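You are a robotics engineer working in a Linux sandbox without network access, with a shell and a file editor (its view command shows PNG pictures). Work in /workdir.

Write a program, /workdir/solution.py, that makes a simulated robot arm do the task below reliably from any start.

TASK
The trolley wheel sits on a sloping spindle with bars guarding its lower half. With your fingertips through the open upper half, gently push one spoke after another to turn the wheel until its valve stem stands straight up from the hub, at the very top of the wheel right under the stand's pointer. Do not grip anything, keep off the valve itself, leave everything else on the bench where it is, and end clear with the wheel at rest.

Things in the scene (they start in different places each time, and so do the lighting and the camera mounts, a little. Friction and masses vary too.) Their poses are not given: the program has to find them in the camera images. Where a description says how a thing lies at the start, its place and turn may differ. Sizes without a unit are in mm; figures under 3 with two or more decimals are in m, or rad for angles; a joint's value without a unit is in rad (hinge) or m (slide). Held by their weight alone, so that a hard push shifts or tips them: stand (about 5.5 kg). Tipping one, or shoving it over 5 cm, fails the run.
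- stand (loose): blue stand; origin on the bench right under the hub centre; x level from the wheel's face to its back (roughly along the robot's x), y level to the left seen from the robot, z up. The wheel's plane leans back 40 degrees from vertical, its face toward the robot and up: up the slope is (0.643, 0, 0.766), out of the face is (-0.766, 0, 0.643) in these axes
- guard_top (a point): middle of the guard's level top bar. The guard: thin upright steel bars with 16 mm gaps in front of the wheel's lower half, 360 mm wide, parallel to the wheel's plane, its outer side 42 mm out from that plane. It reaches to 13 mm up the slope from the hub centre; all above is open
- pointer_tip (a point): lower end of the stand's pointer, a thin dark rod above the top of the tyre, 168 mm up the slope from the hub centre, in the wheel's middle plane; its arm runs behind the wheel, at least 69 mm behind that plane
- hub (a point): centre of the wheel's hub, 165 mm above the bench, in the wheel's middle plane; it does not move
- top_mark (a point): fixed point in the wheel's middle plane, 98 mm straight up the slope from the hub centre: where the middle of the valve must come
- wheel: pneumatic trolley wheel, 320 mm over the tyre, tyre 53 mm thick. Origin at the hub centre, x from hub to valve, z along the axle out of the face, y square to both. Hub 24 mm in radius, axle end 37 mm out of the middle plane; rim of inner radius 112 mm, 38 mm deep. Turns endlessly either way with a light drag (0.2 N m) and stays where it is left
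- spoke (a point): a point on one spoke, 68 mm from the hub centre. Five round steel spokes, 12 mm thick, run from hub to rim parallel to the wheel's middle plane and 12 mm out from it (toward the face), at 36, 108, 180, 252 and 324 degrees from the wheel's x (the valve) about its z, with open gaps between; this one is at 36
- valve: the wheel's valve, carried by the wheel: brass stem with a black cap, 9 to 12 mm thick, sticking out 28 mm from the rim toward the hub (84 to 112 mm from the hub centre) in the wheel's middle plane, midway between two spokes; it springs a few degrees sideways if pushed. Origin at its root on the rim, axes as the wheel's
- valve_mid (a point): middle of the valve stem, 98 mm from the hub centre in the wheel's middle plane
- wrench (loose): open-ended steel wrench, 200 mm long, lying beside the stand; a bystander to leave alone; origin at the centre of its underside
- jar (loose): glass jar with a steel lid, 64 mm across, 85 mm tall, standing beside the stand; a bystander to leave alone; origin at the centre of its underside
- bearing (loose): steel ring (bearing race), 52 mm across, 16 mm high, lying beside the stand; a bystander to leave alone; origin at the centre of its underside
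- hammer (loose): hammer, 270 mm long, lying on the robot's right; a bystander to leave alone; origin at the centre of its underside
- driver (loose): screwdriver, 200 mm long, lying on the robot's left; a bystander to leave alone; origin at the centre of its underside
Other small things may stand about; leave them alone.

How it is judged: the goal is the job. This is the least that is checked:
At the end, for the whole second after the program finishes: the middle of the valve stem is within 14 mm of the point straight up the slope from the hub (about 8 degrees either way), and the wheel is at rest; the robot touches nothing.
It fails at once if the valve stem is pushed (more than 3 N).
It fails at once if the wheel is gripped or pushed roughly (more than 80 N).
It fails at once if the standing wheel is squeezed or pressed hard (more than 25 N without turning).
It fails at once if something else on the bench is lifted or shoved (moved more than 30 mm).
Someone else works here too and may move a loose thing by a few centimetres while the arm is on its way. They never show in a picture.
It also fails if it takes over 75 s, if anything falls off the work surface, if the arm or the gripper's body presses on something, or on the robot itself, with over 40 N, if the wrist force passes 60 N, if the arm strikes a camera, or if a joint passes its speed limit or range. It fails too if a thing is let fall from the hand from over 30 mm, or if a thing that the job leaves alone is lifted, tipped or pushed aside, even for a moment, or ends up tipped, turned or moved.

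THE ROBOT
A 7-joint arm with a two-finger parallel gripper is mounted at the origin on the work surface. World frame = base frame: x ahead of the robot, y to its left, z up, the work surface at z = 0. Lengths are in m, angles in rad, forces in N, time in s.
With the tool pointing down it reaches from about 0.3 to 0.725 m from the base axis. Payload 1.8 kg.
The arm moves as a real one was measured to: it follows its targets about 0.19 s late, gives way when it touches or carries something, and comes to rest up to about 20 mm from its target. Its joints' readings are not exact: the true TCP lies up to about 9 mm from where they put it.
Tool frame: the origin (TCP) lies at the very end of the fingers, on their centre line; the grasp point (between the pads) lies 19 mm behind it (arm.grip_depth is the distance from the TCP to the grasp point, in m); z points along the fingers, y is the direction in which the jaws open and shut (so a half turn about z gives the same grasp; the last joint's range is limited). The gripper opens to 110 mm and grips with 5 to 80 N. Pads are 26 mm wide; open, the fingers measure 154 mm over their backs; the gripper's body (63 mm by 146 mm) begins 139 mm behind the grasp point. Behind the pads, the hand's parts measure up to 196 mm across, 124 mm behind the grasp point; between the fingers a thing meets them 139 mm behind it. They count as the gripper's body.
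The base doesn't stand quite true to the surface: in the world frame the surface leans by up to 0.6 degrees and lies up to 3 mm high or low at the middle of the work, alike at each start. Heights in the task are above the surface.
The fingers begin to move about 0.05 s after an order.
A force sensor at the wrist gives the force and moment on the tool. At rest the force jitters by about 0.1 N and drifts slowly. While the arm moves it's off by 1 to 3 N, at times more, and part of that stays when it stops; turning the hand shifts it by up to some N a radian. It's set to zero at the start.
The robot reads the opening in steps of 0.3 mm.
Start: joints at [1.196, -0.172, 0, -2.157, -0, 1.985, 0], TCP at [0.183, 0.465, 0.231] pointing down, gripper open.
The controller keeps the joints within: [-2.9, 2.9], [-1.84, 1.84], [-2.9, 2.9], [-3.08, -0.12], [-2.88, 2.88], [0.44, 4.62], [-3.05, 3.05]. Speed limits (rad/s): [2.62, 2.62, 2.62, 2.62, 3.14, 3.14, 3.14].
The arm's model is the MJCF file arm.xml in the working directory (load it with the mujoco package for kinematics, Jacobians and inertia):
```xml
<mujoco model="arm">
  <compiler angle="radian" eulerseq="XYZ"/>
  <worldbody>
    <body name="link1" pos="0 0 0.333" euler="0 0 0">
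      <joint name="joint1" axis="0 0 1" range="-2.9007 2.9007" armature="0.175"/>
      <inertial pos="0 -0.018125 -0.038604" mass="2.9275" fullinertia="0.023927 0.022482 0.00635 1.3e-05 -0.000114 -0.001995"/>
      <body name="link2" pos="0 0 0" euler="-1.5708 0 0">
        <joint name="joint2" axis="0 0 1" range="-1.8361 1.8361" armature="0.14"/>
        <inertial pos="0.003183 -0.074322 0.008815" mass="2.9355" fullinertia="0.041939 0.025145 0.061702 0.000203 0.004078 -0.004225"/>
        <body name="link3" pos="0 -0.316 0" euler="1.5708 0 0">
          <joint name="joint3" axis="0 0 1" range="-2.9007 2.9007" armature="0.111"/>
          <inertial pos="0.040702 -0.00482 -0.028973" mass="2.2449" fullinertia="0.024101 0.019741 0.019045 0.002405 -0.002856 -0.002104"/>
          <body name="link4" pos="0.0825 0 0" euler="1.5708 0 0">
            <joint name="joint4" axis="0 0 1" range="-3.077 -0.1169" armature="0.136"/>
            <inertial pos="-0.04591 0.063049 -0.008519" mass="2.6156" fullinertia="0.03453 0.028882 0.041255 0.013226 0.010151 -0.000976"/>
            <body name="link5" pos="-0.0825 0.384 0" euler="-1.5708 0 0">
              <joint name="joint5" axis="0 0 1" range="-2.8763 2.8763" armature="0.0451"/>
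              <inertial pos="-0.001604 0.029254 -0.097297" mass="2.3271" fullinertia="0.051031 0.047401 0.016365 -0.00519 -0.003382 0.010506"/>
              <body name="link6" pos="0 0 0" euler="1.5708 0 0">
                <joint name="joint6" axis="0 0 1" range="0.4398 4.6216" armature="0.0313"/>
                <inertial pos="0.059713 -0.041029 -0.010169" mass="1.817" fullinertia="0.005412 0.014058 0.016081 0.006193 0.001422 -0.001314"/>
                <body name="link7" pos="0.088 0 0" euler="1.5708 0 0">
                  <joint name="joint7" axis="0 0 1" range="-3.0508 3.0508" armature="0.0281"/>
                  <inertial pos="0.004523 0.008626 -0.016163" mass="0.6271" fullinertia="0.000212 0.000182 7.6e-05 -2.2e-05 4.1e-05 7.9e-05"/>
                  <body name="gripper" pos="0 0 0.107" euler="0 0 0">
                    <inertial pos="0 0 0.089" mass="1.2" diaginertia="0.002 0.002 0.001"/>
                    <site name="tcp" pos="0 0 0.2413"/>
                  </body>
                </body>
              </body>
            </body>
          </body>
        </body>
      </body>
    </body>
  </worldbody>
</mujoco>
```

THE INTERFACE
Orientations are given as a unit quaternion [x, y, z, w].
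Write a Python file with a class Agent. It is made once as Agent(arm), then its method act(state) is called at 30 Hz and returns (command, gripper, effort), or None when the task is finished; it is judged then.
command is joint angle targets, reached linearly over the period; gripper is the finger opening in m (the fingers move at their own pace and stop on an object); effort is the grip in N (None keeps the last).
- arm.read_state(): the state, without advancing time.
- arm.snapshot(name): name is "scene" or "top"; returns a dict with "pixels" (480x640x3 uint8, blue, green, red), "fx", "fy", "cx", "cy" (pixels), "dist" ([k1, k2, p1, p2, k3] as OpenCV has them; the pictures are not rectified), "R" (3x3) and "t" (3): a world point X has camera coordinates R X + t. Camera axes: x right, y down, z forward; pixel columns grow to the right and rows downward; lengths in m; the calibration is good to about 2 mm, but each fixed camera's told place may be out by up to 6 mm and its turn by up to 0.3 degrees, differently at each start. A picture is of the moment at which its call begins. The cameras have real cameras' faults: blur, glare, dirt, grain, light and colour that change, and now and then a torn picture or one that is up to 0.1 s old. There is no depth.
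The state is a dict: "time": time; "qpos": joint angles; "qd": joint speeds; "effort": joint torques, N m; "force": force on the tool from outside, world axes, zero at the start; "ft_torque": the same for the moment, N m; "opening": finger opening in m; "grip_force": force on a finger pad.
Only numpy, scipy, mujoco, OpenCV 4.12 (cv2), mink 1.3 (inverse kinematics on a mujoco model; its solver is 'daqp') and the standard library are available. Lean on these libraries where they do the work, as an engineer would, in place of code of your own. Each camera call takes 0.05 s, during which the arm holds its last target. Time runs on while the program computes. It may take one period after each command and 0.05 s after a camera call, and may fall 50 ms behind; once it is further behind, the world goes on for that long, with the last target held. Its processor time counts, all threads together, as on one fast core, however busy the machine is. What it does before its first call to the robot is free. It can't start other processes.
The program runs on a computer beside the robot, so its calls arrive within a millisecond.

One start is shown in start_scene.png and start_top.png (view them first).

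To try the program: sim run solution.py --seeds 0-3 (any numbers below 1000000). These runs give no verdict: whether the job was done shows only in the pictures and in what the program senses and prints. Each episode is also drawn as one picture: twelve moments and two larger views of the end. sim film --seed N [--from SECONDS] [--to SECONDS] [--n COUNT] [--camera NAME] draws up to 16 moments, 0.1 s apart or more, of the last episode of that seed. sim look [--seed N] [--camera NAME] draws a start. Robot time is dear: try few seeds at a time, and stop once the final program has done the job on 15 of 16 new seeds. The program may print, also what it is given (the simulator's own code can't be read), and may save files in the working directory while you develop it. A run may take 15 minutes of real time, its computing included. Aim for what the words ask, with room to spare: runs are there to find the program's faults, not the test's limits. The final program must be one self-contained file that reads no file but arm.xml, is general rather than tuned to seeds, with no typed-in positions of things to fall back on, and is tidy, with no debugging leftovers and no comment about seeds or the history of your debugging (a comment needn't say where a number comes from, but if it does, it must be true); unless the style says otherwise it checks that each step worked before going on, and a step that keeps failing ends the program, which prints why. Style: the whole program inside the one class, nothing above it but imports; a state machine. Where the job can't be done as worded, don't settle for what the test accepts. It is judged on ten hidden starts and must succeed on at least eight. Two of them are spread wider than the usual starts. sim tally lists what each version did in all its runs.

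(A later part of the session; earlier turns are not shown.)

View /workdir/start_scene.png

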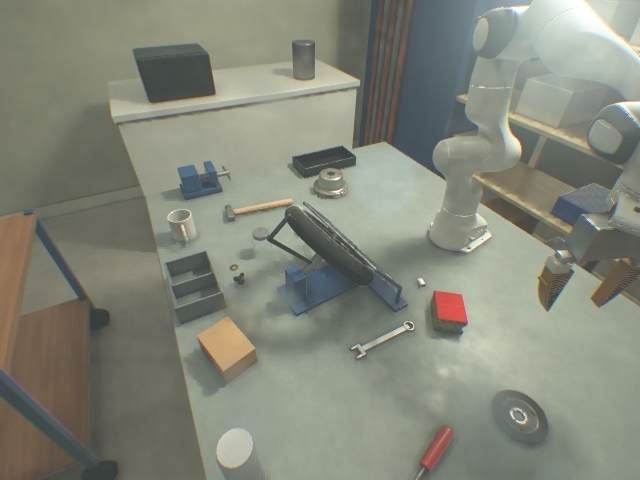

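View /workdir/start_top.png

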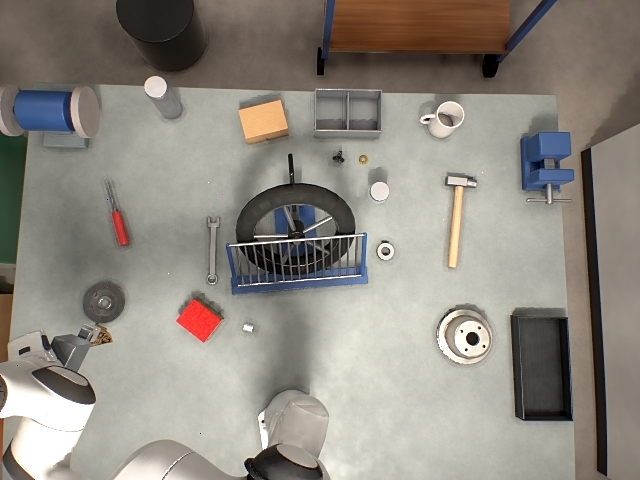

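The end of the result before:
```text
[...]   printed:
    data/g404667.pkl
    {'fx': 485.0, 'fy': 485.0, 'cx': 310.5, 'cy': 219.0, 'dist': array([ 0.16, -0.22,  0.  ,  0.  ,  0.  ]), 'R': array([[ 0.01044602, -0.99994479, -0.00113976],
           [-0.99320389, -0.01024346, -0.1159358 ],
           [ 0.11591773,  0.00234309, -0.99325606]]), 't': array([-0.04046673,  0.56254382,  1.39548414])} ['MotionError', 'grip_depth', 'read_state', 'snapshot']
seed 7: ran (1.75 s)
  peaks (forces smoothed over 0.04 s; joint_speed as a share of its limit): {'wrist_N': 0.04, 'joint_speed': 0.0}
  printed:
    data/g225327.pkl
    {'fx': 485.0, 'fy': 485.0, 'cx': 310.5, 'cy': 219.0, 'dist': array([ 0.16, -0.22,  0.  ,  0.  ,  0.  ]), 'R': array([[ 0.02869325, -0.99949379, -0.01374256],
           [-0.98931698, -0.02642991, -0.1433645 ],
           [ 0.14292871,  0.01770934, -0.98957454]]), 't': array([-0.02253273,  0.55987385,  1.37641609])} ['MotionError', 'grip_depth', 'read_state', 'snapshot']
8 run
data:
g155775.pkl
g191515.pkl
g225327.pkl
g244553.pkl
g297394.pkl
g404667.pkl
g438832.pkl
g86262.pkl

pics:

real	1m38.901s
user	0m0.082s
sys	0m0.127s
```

```bash
cd /workdir; ls . pics; cd data; i=0; for n in 297394 86262 438832 191515 155775 244553 404667 225327; do mv g$n.pkl s$i.pkl; i=$((i+1)); done; cd ..; python -c "
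import cv2,pickle,numpy as np
T=[];F=[]
for i in range(8):
    d=pickle.load(open(f'data/s{i}.pkl','rb'))
    m=np.mean([s['pixels'] for s in d['top']],0).astype('uint8');F.append(d['top'][0]['pixels'])
    T.append(cv2.resize(m[130:320,200:420],None,fx=4,fy=4,interpolation=cv2.INTER_CUBIC))
    s=d['scene'][0];print(-s['R'].T@s['t'],s['fx'],s['dist'],-d['top'][0]['R'].T@d['top'][0]['t'])
cv2.imwrite('z.png',cv2.vconcat([cv2.hconcat(T[:2]),cv2.hconcat(T[2:4])]))
cv2.imwrite('z2.png',cv2.vconcat([cv2.hconcat(T[4:6]),cv2.hconcat(T[6:])]))
cv2.imwrite('z3.png',cv2.vconcat([cv2.hconcat(F[1:4]),cv2.hconcat(F[4:7])]))
"
```

View /workdir/z.png

View /workdir/z2.png

View /workdir/z3.png

```text
.:
arm.xml
data
grab.py
pics
start_scene.png
start_top.png
z.png

pics:
[0.86994112 0.64872483 0.8206702 ] 340.64 [ 0.057 -0.05   0.     0.     0.   ] [ 0.37709803 -0.03348804  1.43749963]
[0.87304922 0.62513655 0.7837936 ] 340.64 [ 0.057 -0.05   0.     0.     0.   ] [ 0.35875848 -0.02328254  1.45928087]
[0.8886122  0.65630251 0.80548754] 340.64 [ 0.057 -0.05   0.     0.     0.   ] [ 0.37004278 -0.00682334  1.46616787]
[0.88844021 0.63946991 0.8076466 ] 340.64 [ 0.057 -0.05   0.     0.     0.   ] [ 0.38412056 -0.02281912  1.46478478]
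[0.88510929 0.66446081 0.80778843] 340.64 [ 0.057 -0.05   0.     0.     0.   ] [ 0.36130929 -0.03561221  1.46031708]
[0.87634885 0.63582976 0.80800713] 340.64 [ 0.057 -0.05   0.     0.     0.   ] [ 0.37050202 -0.01201531  1.44903293]
[0.87186633 0.64121166 0.8136587 ] 340.64 [ 0.057 -0.05   0.     0.     0.   ] [ 0.39738207 -0.03797185  1.45124592]
[0.86217139 0.63335777 0.78277529] 340.64 [ 0.057 -0.05   0.     0.     0.   ] [ 0.35780987 -0.03209933  1.44202269]
```

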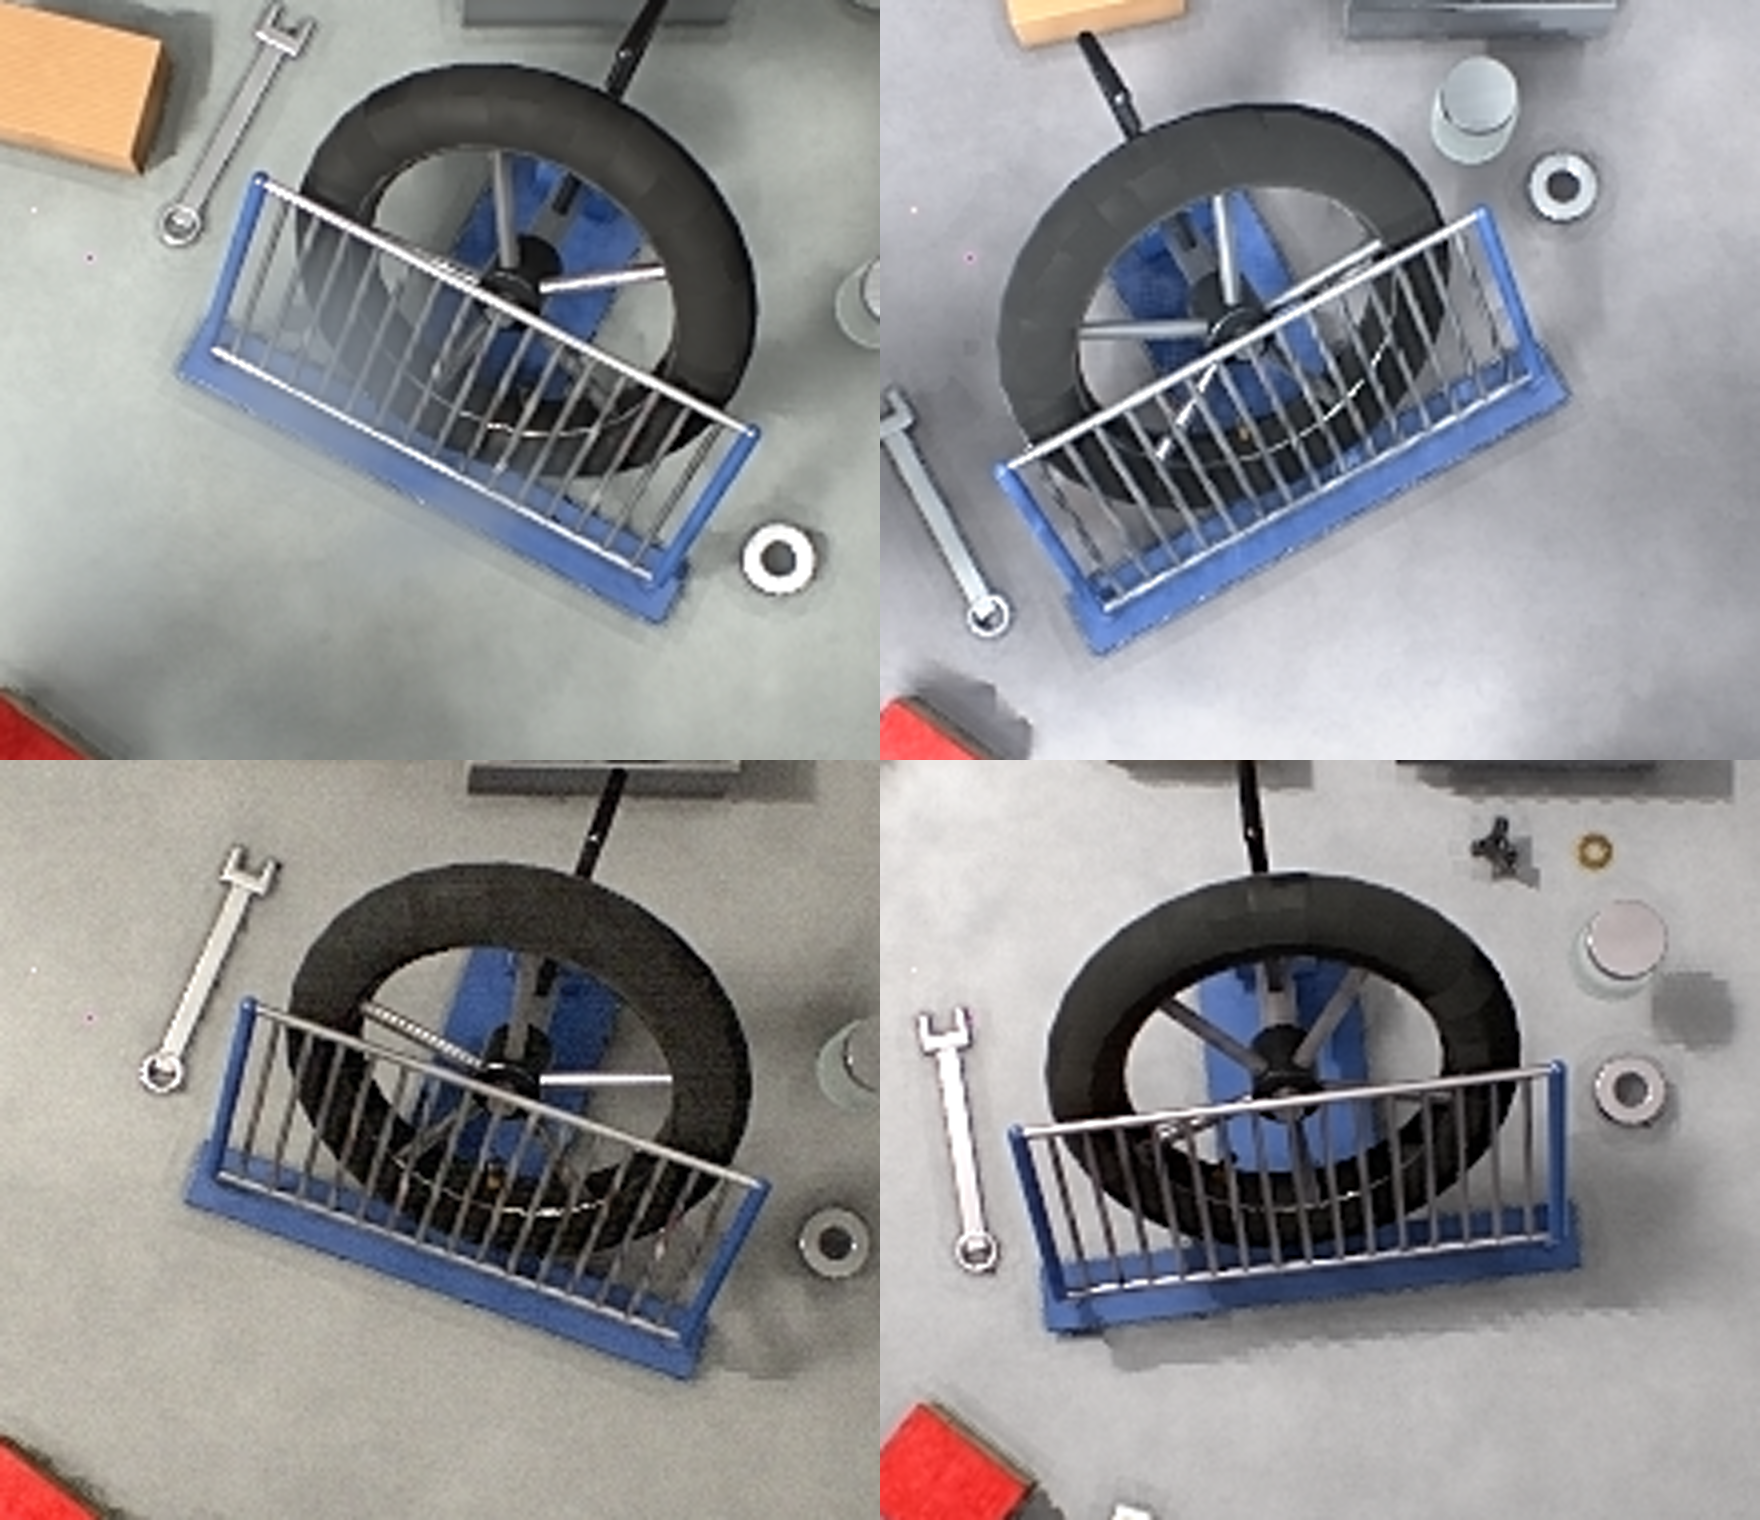

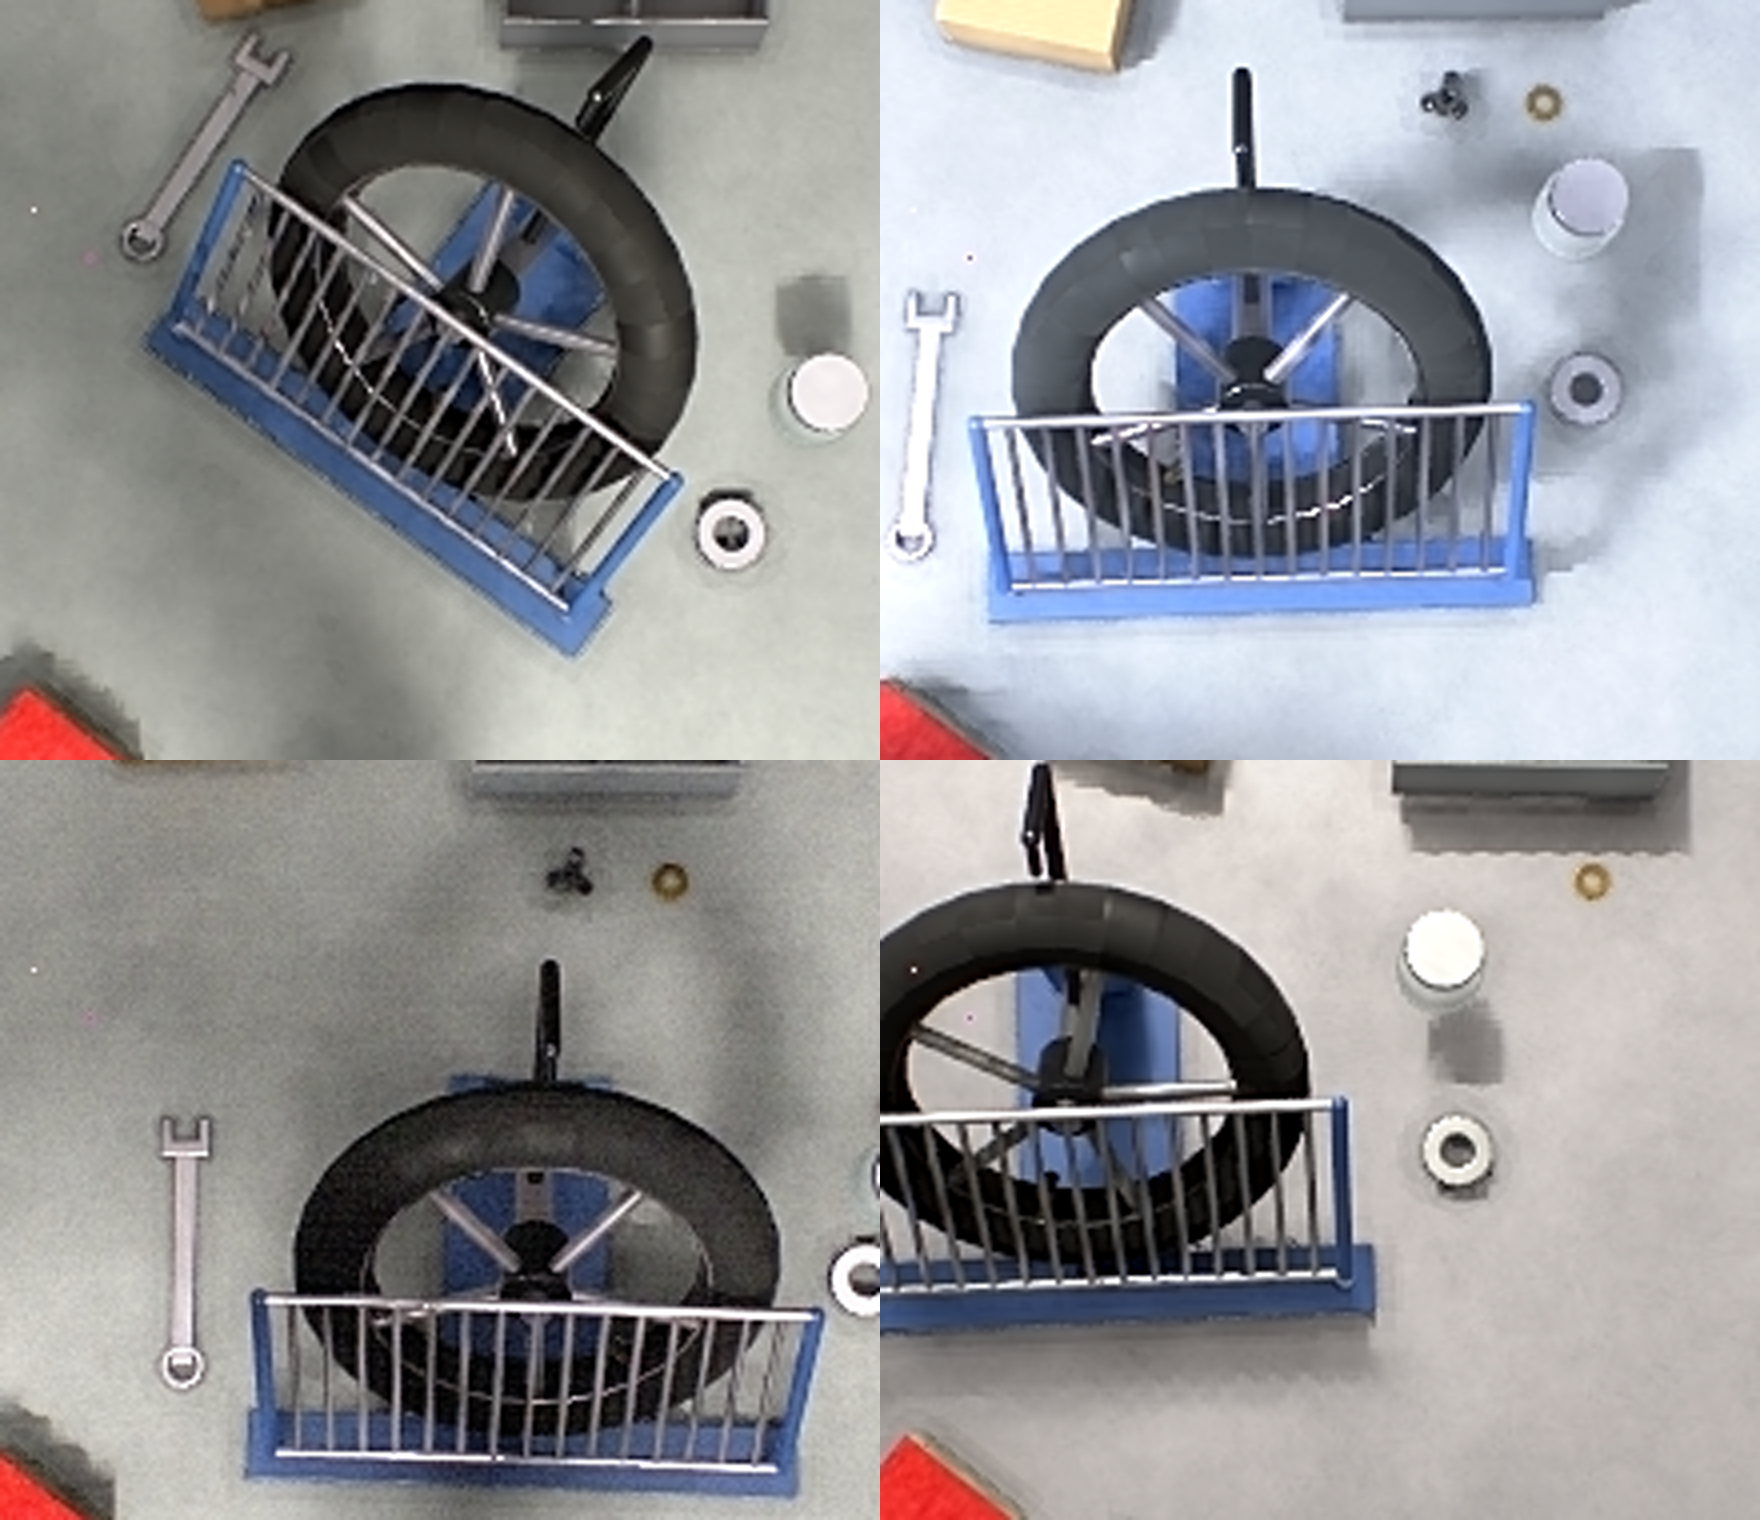

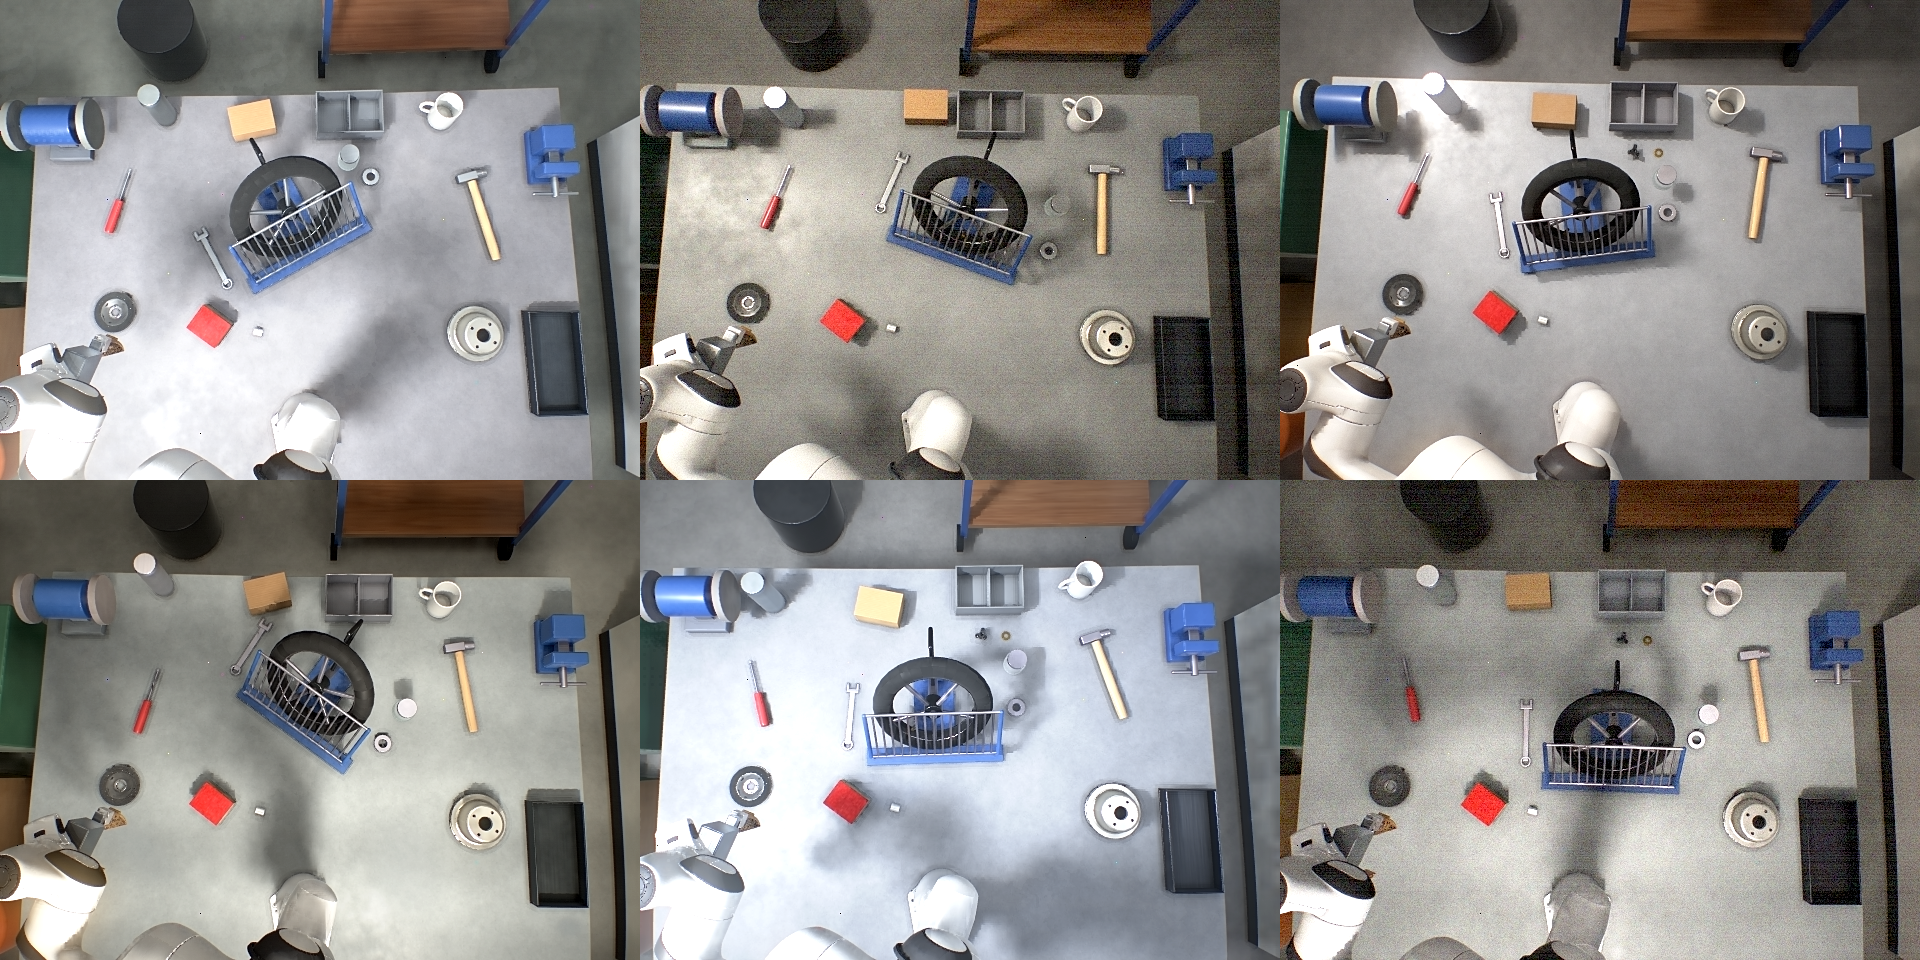

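```bash
cd /workdir; cat > v0.py <<'E'
import numpy as np, cv2, pickle, time
from scipy.optimize import least_squares
from scipy.ndimage import map_coordinates
S,C=np.sin(np.radians(40)),np.cos(np.radians(40))
# wheel-plane axes (left, up-slope, out) in stand axes
A=np.array([[0,1,0],[S,0,C],[-C,0,S]])
def load(i,cam='top'):
    d=pickle.load(open(f'data/s{i}.pkl','rb'))[cam]; v=dict(d[0]); v['img']=np.mean([s['pixels'] for s in d],0).astype('f4'); return v
def proj(v,P):
    c=P@v['R'].T+v['t']; x=c[...,:2]/c[...,2:]; r=(x*x).sum(-1,keepdims=True); k=v['dist']
    return x*(1+k[0]*r+k[1]*r*r)*[v['fx'],v['fy']]+[v['cx'],v['cy']]
def Rz(a): return np.array([[np.cos(a),-np.sin(a),0],[np.sin(a),np.cos(a),0],[0,0,1]])
def w2s(P): return np.asarray(P)@A+[0,0,.165]
def s2w(p,P): return np.asarray(P)@Rz(p[2]).T+[p[0],p[1],0]
def samp(im,uv):
    u=uv.reshape(-1,uv.shape[-2],2).astype('f4'); return cv2.remap(im,u,None,cv2.INTER_LINEAR,borderMode=cv2.BORDER_REPLICATE).reshape(uv.shape[:-1]+im.shape[2:])
def ring(r,n,a): return np.stack([r*np.sin(a),r*np.cos(a),n+0*a],-1)
def coarse(v):
    g=cv2.GaussianBlur(np.log(v['img'].mean(2)+10),(0,0),1.5)
    a=np.radians(np.arange(0,360,15))
    T=w2s(ring(.135,0,a)); O=w2s(ring(.185,0,a)); best=[]
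    X,Y=np.meshgrid(np.arange(.3,.8,.01),np.arange(-.3,.3,.01)); G=np.stack([X.ravel(),Y.ravel(),0*X.ravel()],-1)[:,None]
    for yaw in np.radians(np.arange(-60,61,6)):
        s=np.clip(samp(g,proj(v,G+O@Rz(yaw).T))-samp(g,proj(v,G+T@Rz(yaw).T)),-.5,.7).mean(1); i=s.argmax(); best.append((s[i],*G[i,0,:2],yaw))
    return np.array(max(best)[1:])
def tyre(v,p,a,R=.1335,r=.0265):
    c=s2w(p,w2s(ring(R,0,a))); t=s2w(p,w2s(ring(R,0,a+.01)))-c; e=c+v['R'].T@v['t']
    n=np.cross(t,e); n/=np.linalg.norm(n,axis=1,keepdims=True); n*=np.sign((n*(c-s2w(p,[0,0,.165]))).sum(1))[:,None]
    return c+r*n,n
def fit(v,p):
    g=cv2.GaussianBlur(v['img'].mean(2),(0,0),.6); a=np.radians(np.arange(0,360,4))
    for w in (6,4,2,2):
        P,n=tyre(v,p,a); u=proj(v,P); d=proj(v,P+n*.001)-u; d/=np.linalg.norm(d,axis=1,keepdims=True)
        s=np.arange(-w,w+.01,.1); pr=samp(g,u[:,None]+(s[:,None]+.5)*d[:,None])-samp(g,u[:,None]+(s[:,None]-.5)*d[:,None])
        e=u+s[pr.argmax(1)][:,None]*d
        o=least_squares(lambda q:((proj(v,tyre(v,q,a)[0])-e)*d).sum(1),p,loss='cauchy',f_scale=.5); p=o.x
    return p,np.median(o.fun),np.median(abs(o.fun))
if __name__=='__main__':
    out=[];out2=[];PP=[]
    for i in range(8):
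        v=load(i);p=coarse(v);p,a,b=fit(v,p);print(i,p[:2],np.degrees(p[2]),a,b);PP.append(p)
        L,U=np.meshgrid(np.arange(.22,-.22,-.0005),np.arange(.22,-.22,-.0005))
        out.append(samp(v['img'],proj(v,s2w(p,w2s(np.stack([L,U,0*L+.038],-1))))))
        out2.append(samp(v['img'],proj(v,s2w(p,np.stack([U-.03,L,0*L+.01],-1)))))
    pickle.dump(PP,open('poses.pkl','wb'))
    cv2.imwrite('z.png',np.hstack([np.mean(out,0),np.mean(out2,0)]))
    o=[]
    for i in range(8):
        v=load(i,'scene');im=cv2.resize(v['img'],None,fx=3,fy=3,interpolation=cv2.INTER_CUBIC)
        for u in proj(v,tyre(v,PP[i],np.radians(np.arange(0,360,8)))[0]): cv2.circle(im,tuple((u*3+1).astype(int)),1,(0,0,255),-1)
        o.append(im[520:1020,700:1300])
    cv2.imwrite('z2.png',np.vstack([np.hstack(o[:3]),np.hstack(o[3:6]),np.hstack(o[5:])]))
E
python v0.py
```

View /workdir/z.png

View /workdir/z2.png

```text
0 [ 0.59464273 -0.0837227 ] -28.23916743652775 0.1850902205599123 0.24307481686085577
1 [0.5674461  0.04179793] 28.37074331449054 0.2987722984546902 0.4267971459235244
2 [ 0.57922388 -0.08057664] -18.927846844256955 -0.0004215215995090364 0.20518492020900855
3 [0.55407605 0.01864532] 8.307955310475782 0.08213557741175276 0.19788396956099863
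4 [ 0.58467102 -0.03107023] -36.22279759974316 0.36421783106456895 0.43077234905418826
5 [0.51528232 0.01653001] 0.5425967044641234 0.3677115481912657 0.3859579843658613
6 [ 0.44618073 -0.09601902] -0.9732707411635123 0.1826105658559543 0.25235489049555937
7 [0.55831071 0.15978466] 3.1247816598513154 0.1815844401141934 0.37296013650678583
[ WARN:0@21.394] global loadsave.cpp:1063 imwrite_ Unsupported depth image for selected encoder is fallbacked to CV_8U.
```

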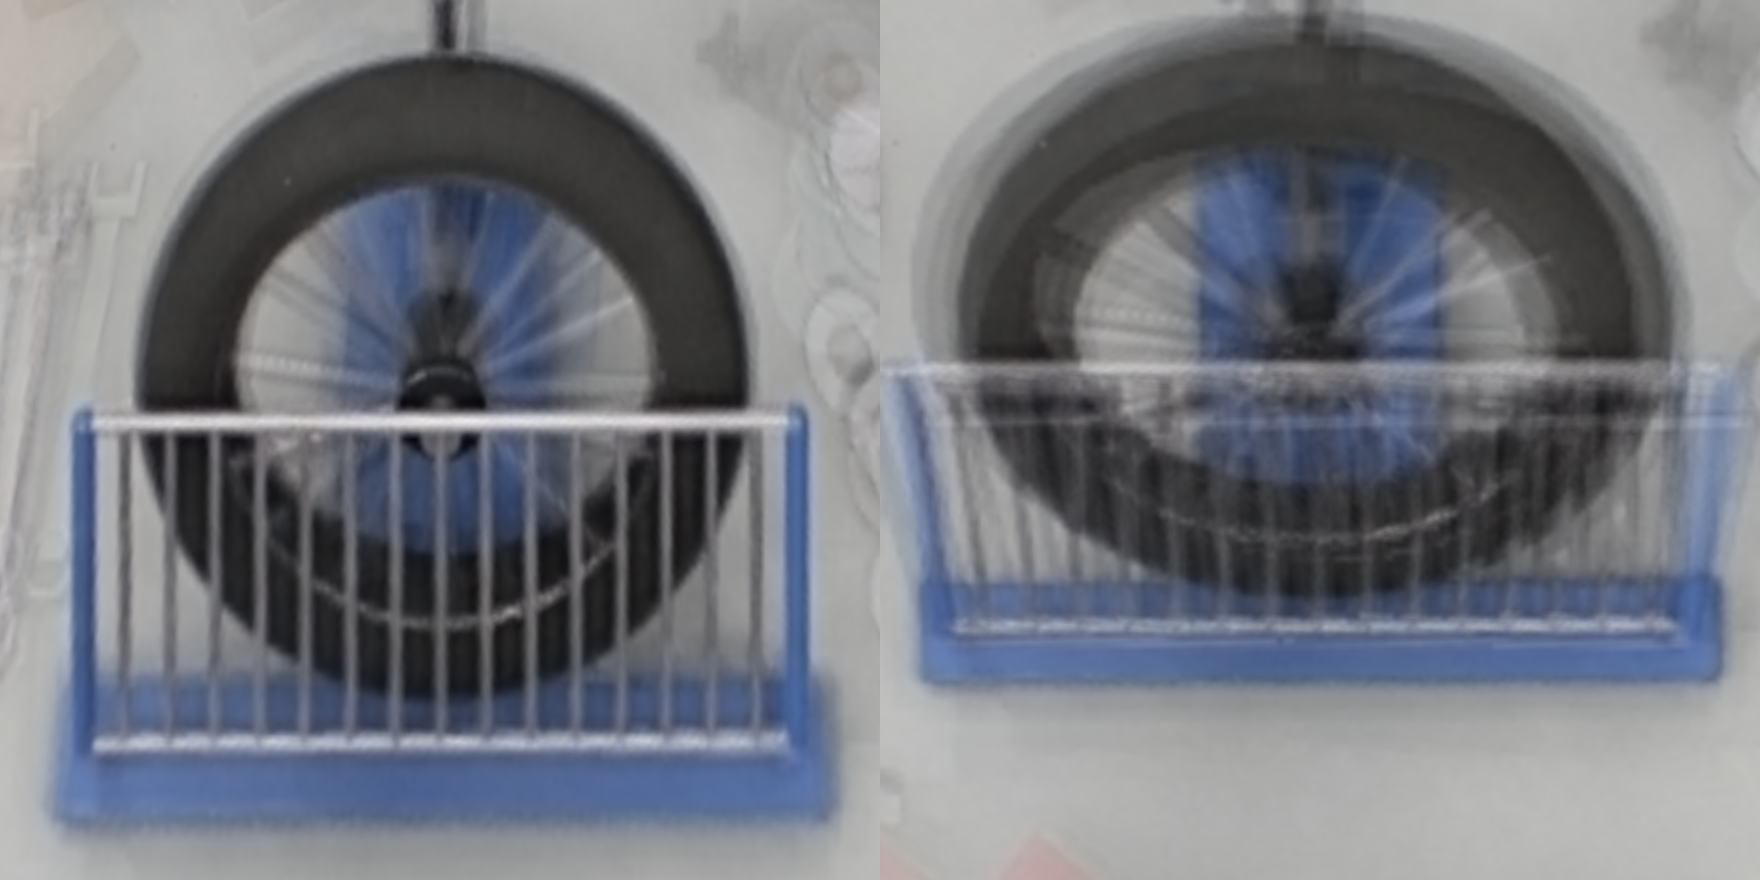

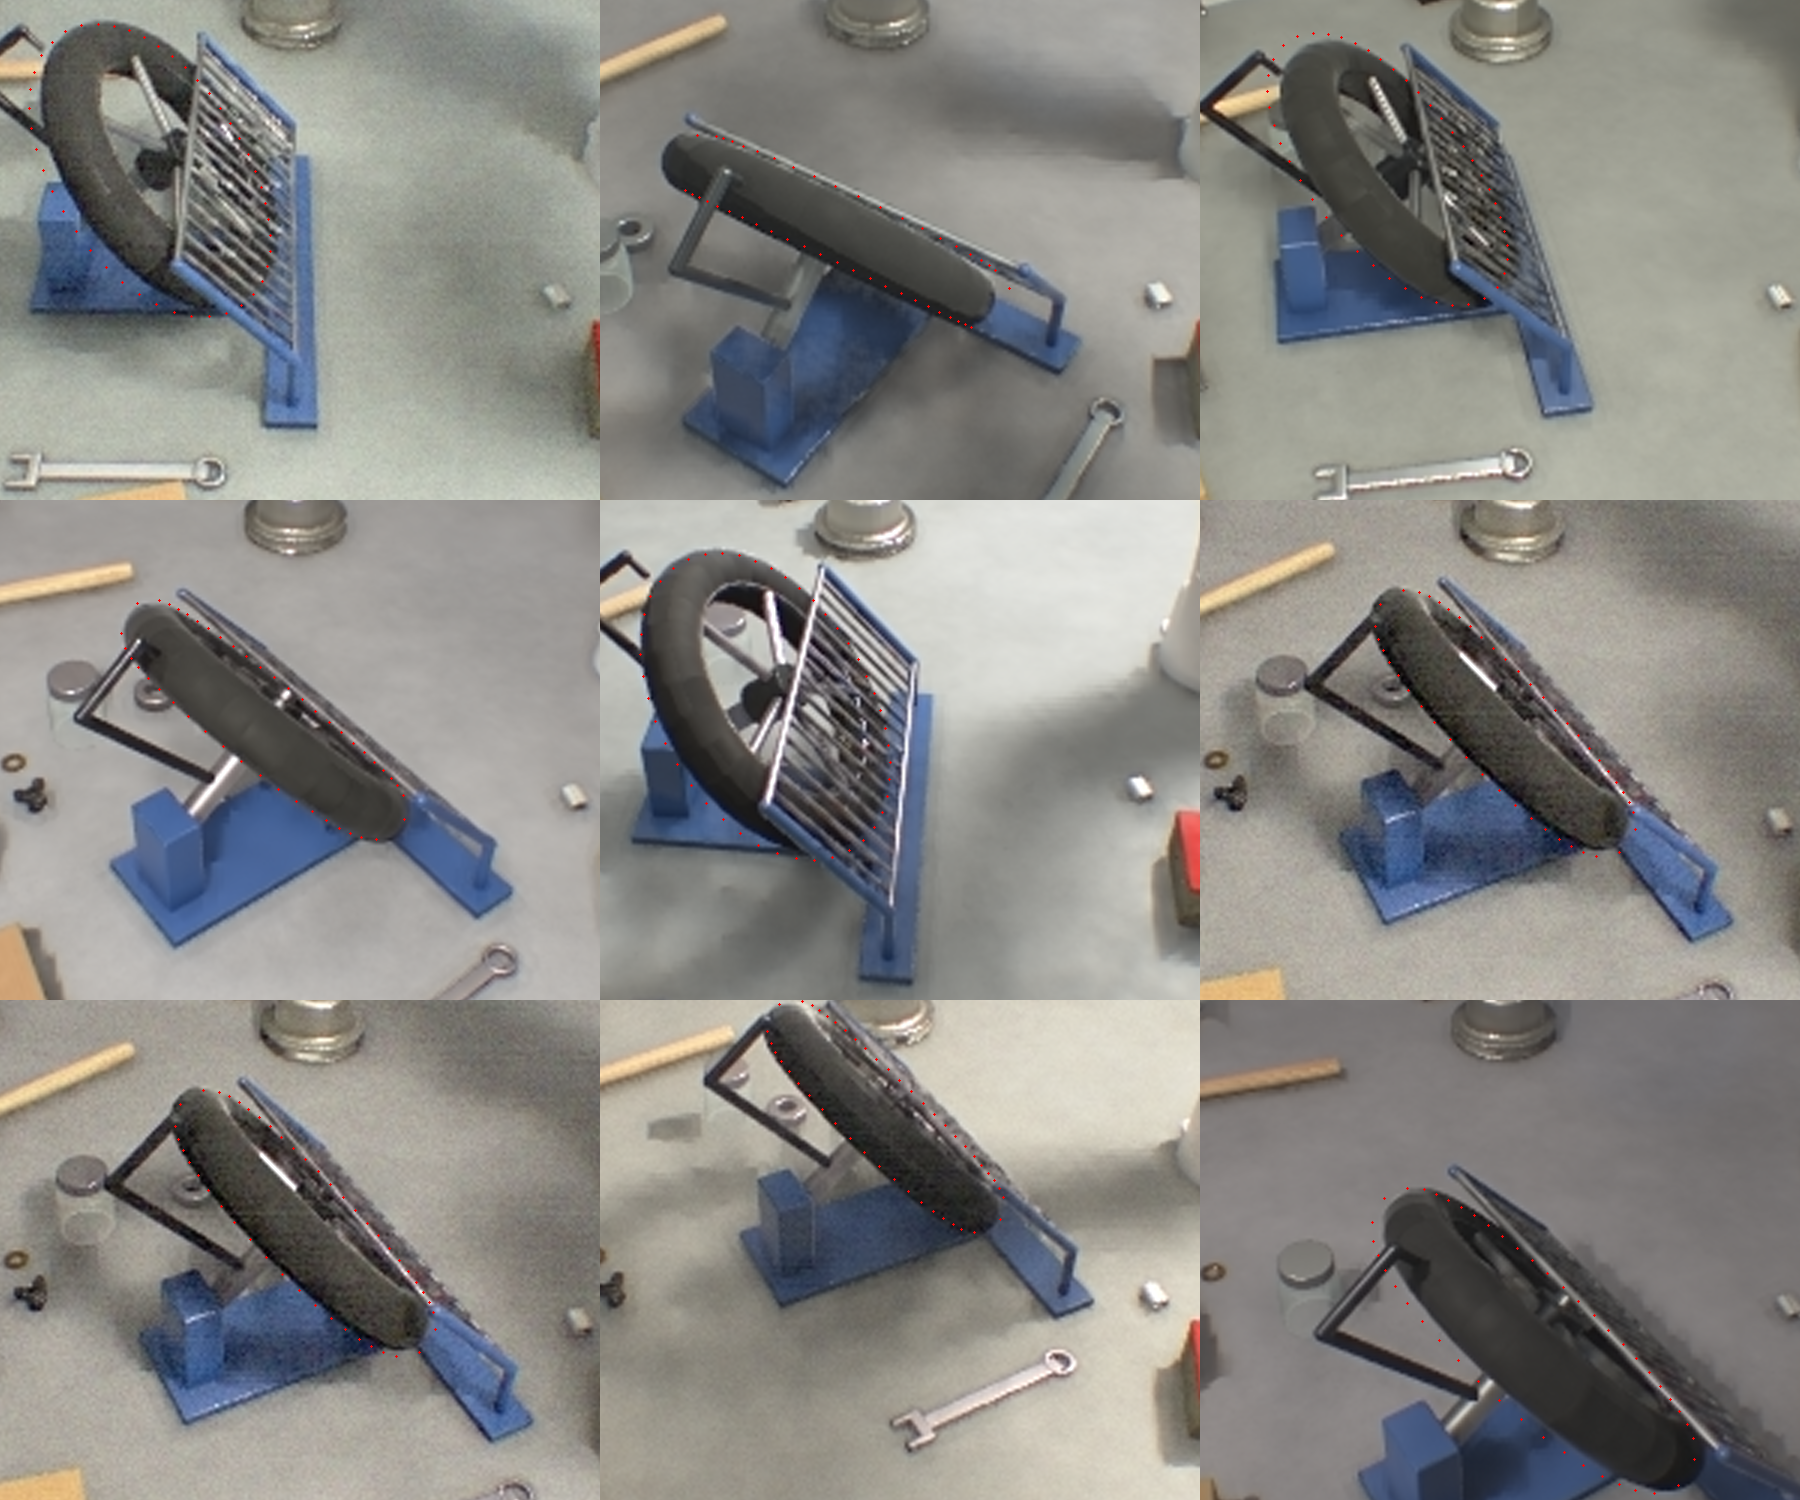

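```bash
cd /workdir; cat > dry.py <<'E'
import numpy as np, cv2, pickle, mujoco, mink
from scipy.optimize import least_squares
from scipy.spatial.transform import Rotation as Rot, Slerp
E
sed -n '4,/^if __name__/p' v0.py | head -n -1 >> dry.py; cat >> dry.py <<'E'
class Agent:
    def __init__(s,arm):
        s.arm=arm; s.m=mujoco.MjModel.from_xml_path('arm.xml'); s.c=mink.Configuration(s.m); s.f=mink.Configuration(s.m)
        s.task=mink.FrameTask('tcp','site',1.,.5); s.post=mink.PostureTask(s.m,.01); s.post.set_target(np.array([0,-.3,0,-2.4,0,2.6,0]))
        s.log=[];s.shots=[];s.g=s.run()
    def fk(s,q):
        s.f.update(q);T=s.f.get_transform_frame_to_world('tcp','site');return T.translation(),T.rotation().as_matrix()
    def ik(s,p,R):
        s.task.set_target(mink.SE3.from_rotation_and_translation(mink.SO3.from_matrix(R),p))
        for _ in range(2): s.c.integrate_inplace(mink.solve_ik(s.c,[s.task,s.post],1.,'daqp',damping=1e-3),1.)
        return s.c.q.copy()
    def go(s,f,T,R=None):
        sl=Slerp([0,1],Rot.from_matrix([s.R,s.R if R is None else R])); n=int(T*30); p0=s.p
        for i in range(1,n+1):
            u=i/n;u=u*u*(3-2*u); s.p=f(u) if callable(f) else p0+(f-p0)*u; s.R=sl(u).as_matrix(); yield s.ik(s.p,s.R)
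    def shot(s):
        s.shots.append(dict(st=s.st,top=[s.arm.snapshot('top') for _ in range(3)],scene=[s.arm.snapshot('scene') for _ in range(3)]))
    def run(s):
        s.c.update(s.st['qpos']); s.p,s.R=s.fk(s.st['qpos']); s.shot()
        v=dict(s.shots[0]['top'][0]);v['img']=np.mean([x['pixels'] for x in s.shots[0]['top']],0).astype('f4'); p=fit(v,coarse(v))[0]
        a=np.radians(32); z=np.array([np.sin(a),0,-np.cos(a)]); y=np.array([0,-1,0]); R=Rz(p[2])@np.stack([np.cross(y,z),y,z],1); print(s.R,R)
        W=lambda P:s2w(p,w2s(P))
        yield from s.go(s.p+[0,0,.1],.7)
        yield from s.go(W([0,.1,.13]),2.5,R)
        yield from s.go(s.p,1); s.shot()
        yield from s.go(W([0,.09,.085]),.7)
        yield from s.go(s.p,1); s.shot()
        arc=lambda t:W([.06*np.sin(t),.03+.06*np.cos(t),.085])
        yield from s.go(arc(-.9),.8)
        yield from s.go(s.p,.7); s.shot()
        yield from s.go(lambda u:arc(-.9+1.8*u),2.5)
        yield from s.go(s.p,.7); s.shot()
        yield from s.go(W([0,.04,.2]),1)
        yield from s.go(s.p,.7); s.shot()
        pickle.dump(dict(log=s.log,shots=s.shots,p=p),open('data/dry%d.pkl'%int(abs(v['t'][0])*1e7),'wb'))
    def act(s,st):
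        s.st=st; q=next(s.g,None)
        if q is None: return None
        s.log.append(dict(st,cmd=q,pd=s.p,pm=s.fk(st['qpos'])[0],pc=s.fk(q)[0])); return q,0.,20.
E
sim run dry.py --seeds 5-6; sim run dry.py --seeds 1;ls data pics
```

```text
seed 5: ran (15.61 s, 0.21 s of it while the program computed)
  peaks (forces smoothed over 0.04 s; joint_speed as a share of its limit): {'wrist_N': 1.62, 'joint_speed': 0.6}
  printed:
    [[ 3.67625678e-01  9.29973723e-01  4.85972071e-04]
     [ 9.29971531e-01 -3.67625878e-01  2.04079109e-03]
     [ 2.07653800e-03 -2.98307016e-04 -9.99997799e-01]] [[ 0.84800018  0.0106303   0.52988932]
     [ 0.009015   -0.9999435   0.0056332 ]
     [ 0.52991926  0.         -0.8480481 ]]
seed 6: ran (15.57 s, 0.17 s of it while the program computed)
  peaks (forces smoothed over 0.04 s; joint_speed as a share of its limit): {'wrist_N': 1.62, 'joint_speed': 0.6}
  printed:
    [[ 3.67631374e-01  9.29971467e-01  4.92926375e-04]
     [ 9.29969260e-01 -3.67631586e-01  2.04762194e-03]
     [ 2.08544528e-03 -2.94363690e-04 -9.99997782e-01]] [[ 0.84787126 -0.0204208   0.52980876]
     [-0.01731782 -0.99979147 -0.01082138]
     [ 0.52991926  0.         -0.8480481 ]]
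seed 5 drawn, picture: /workdir/pics/film_10_5.png
seed 6 drawn, picture: /workdir/pics/film_10_6.png
2 run
seed 1: ran (15.61 s, 0.21 s of it while the program computed)
  peaks (forces smoothed over 0.04 s; joint_speed as a share of its limit): {'wrist_N': 1.63, 'joint_speed': 0.6}
  printed:
    [[ 3.67629842e-01  9.29972075e-01  4.88122003e-04]
     [ 9.29969877e-01 -3.67630046e-01  2.04396059e-03]
     [ 2.08027459e-03 -2.97482151e-04 -9.99997792e-01]] [[ 0.74464819  0.47852659  0.46530783]
     [ 0.40581356 -0.87807306  0.25358046]
     [ 0.52991926  0.         -0.8480481 ]]
seed 1 drawn, picture: /workdir/pics/film_11_1.png
1 run
data:
dry244553.pkl
dry404667.pkl
dry86262.pkl
s0.pkl
s1.pkl
s2.pkl
s3.pkl
s4.pkl
s5.pkl
s6.pkl
s7.pkl

pics:
film_10_5.png
film_10_6.png
film_11_1.png
```

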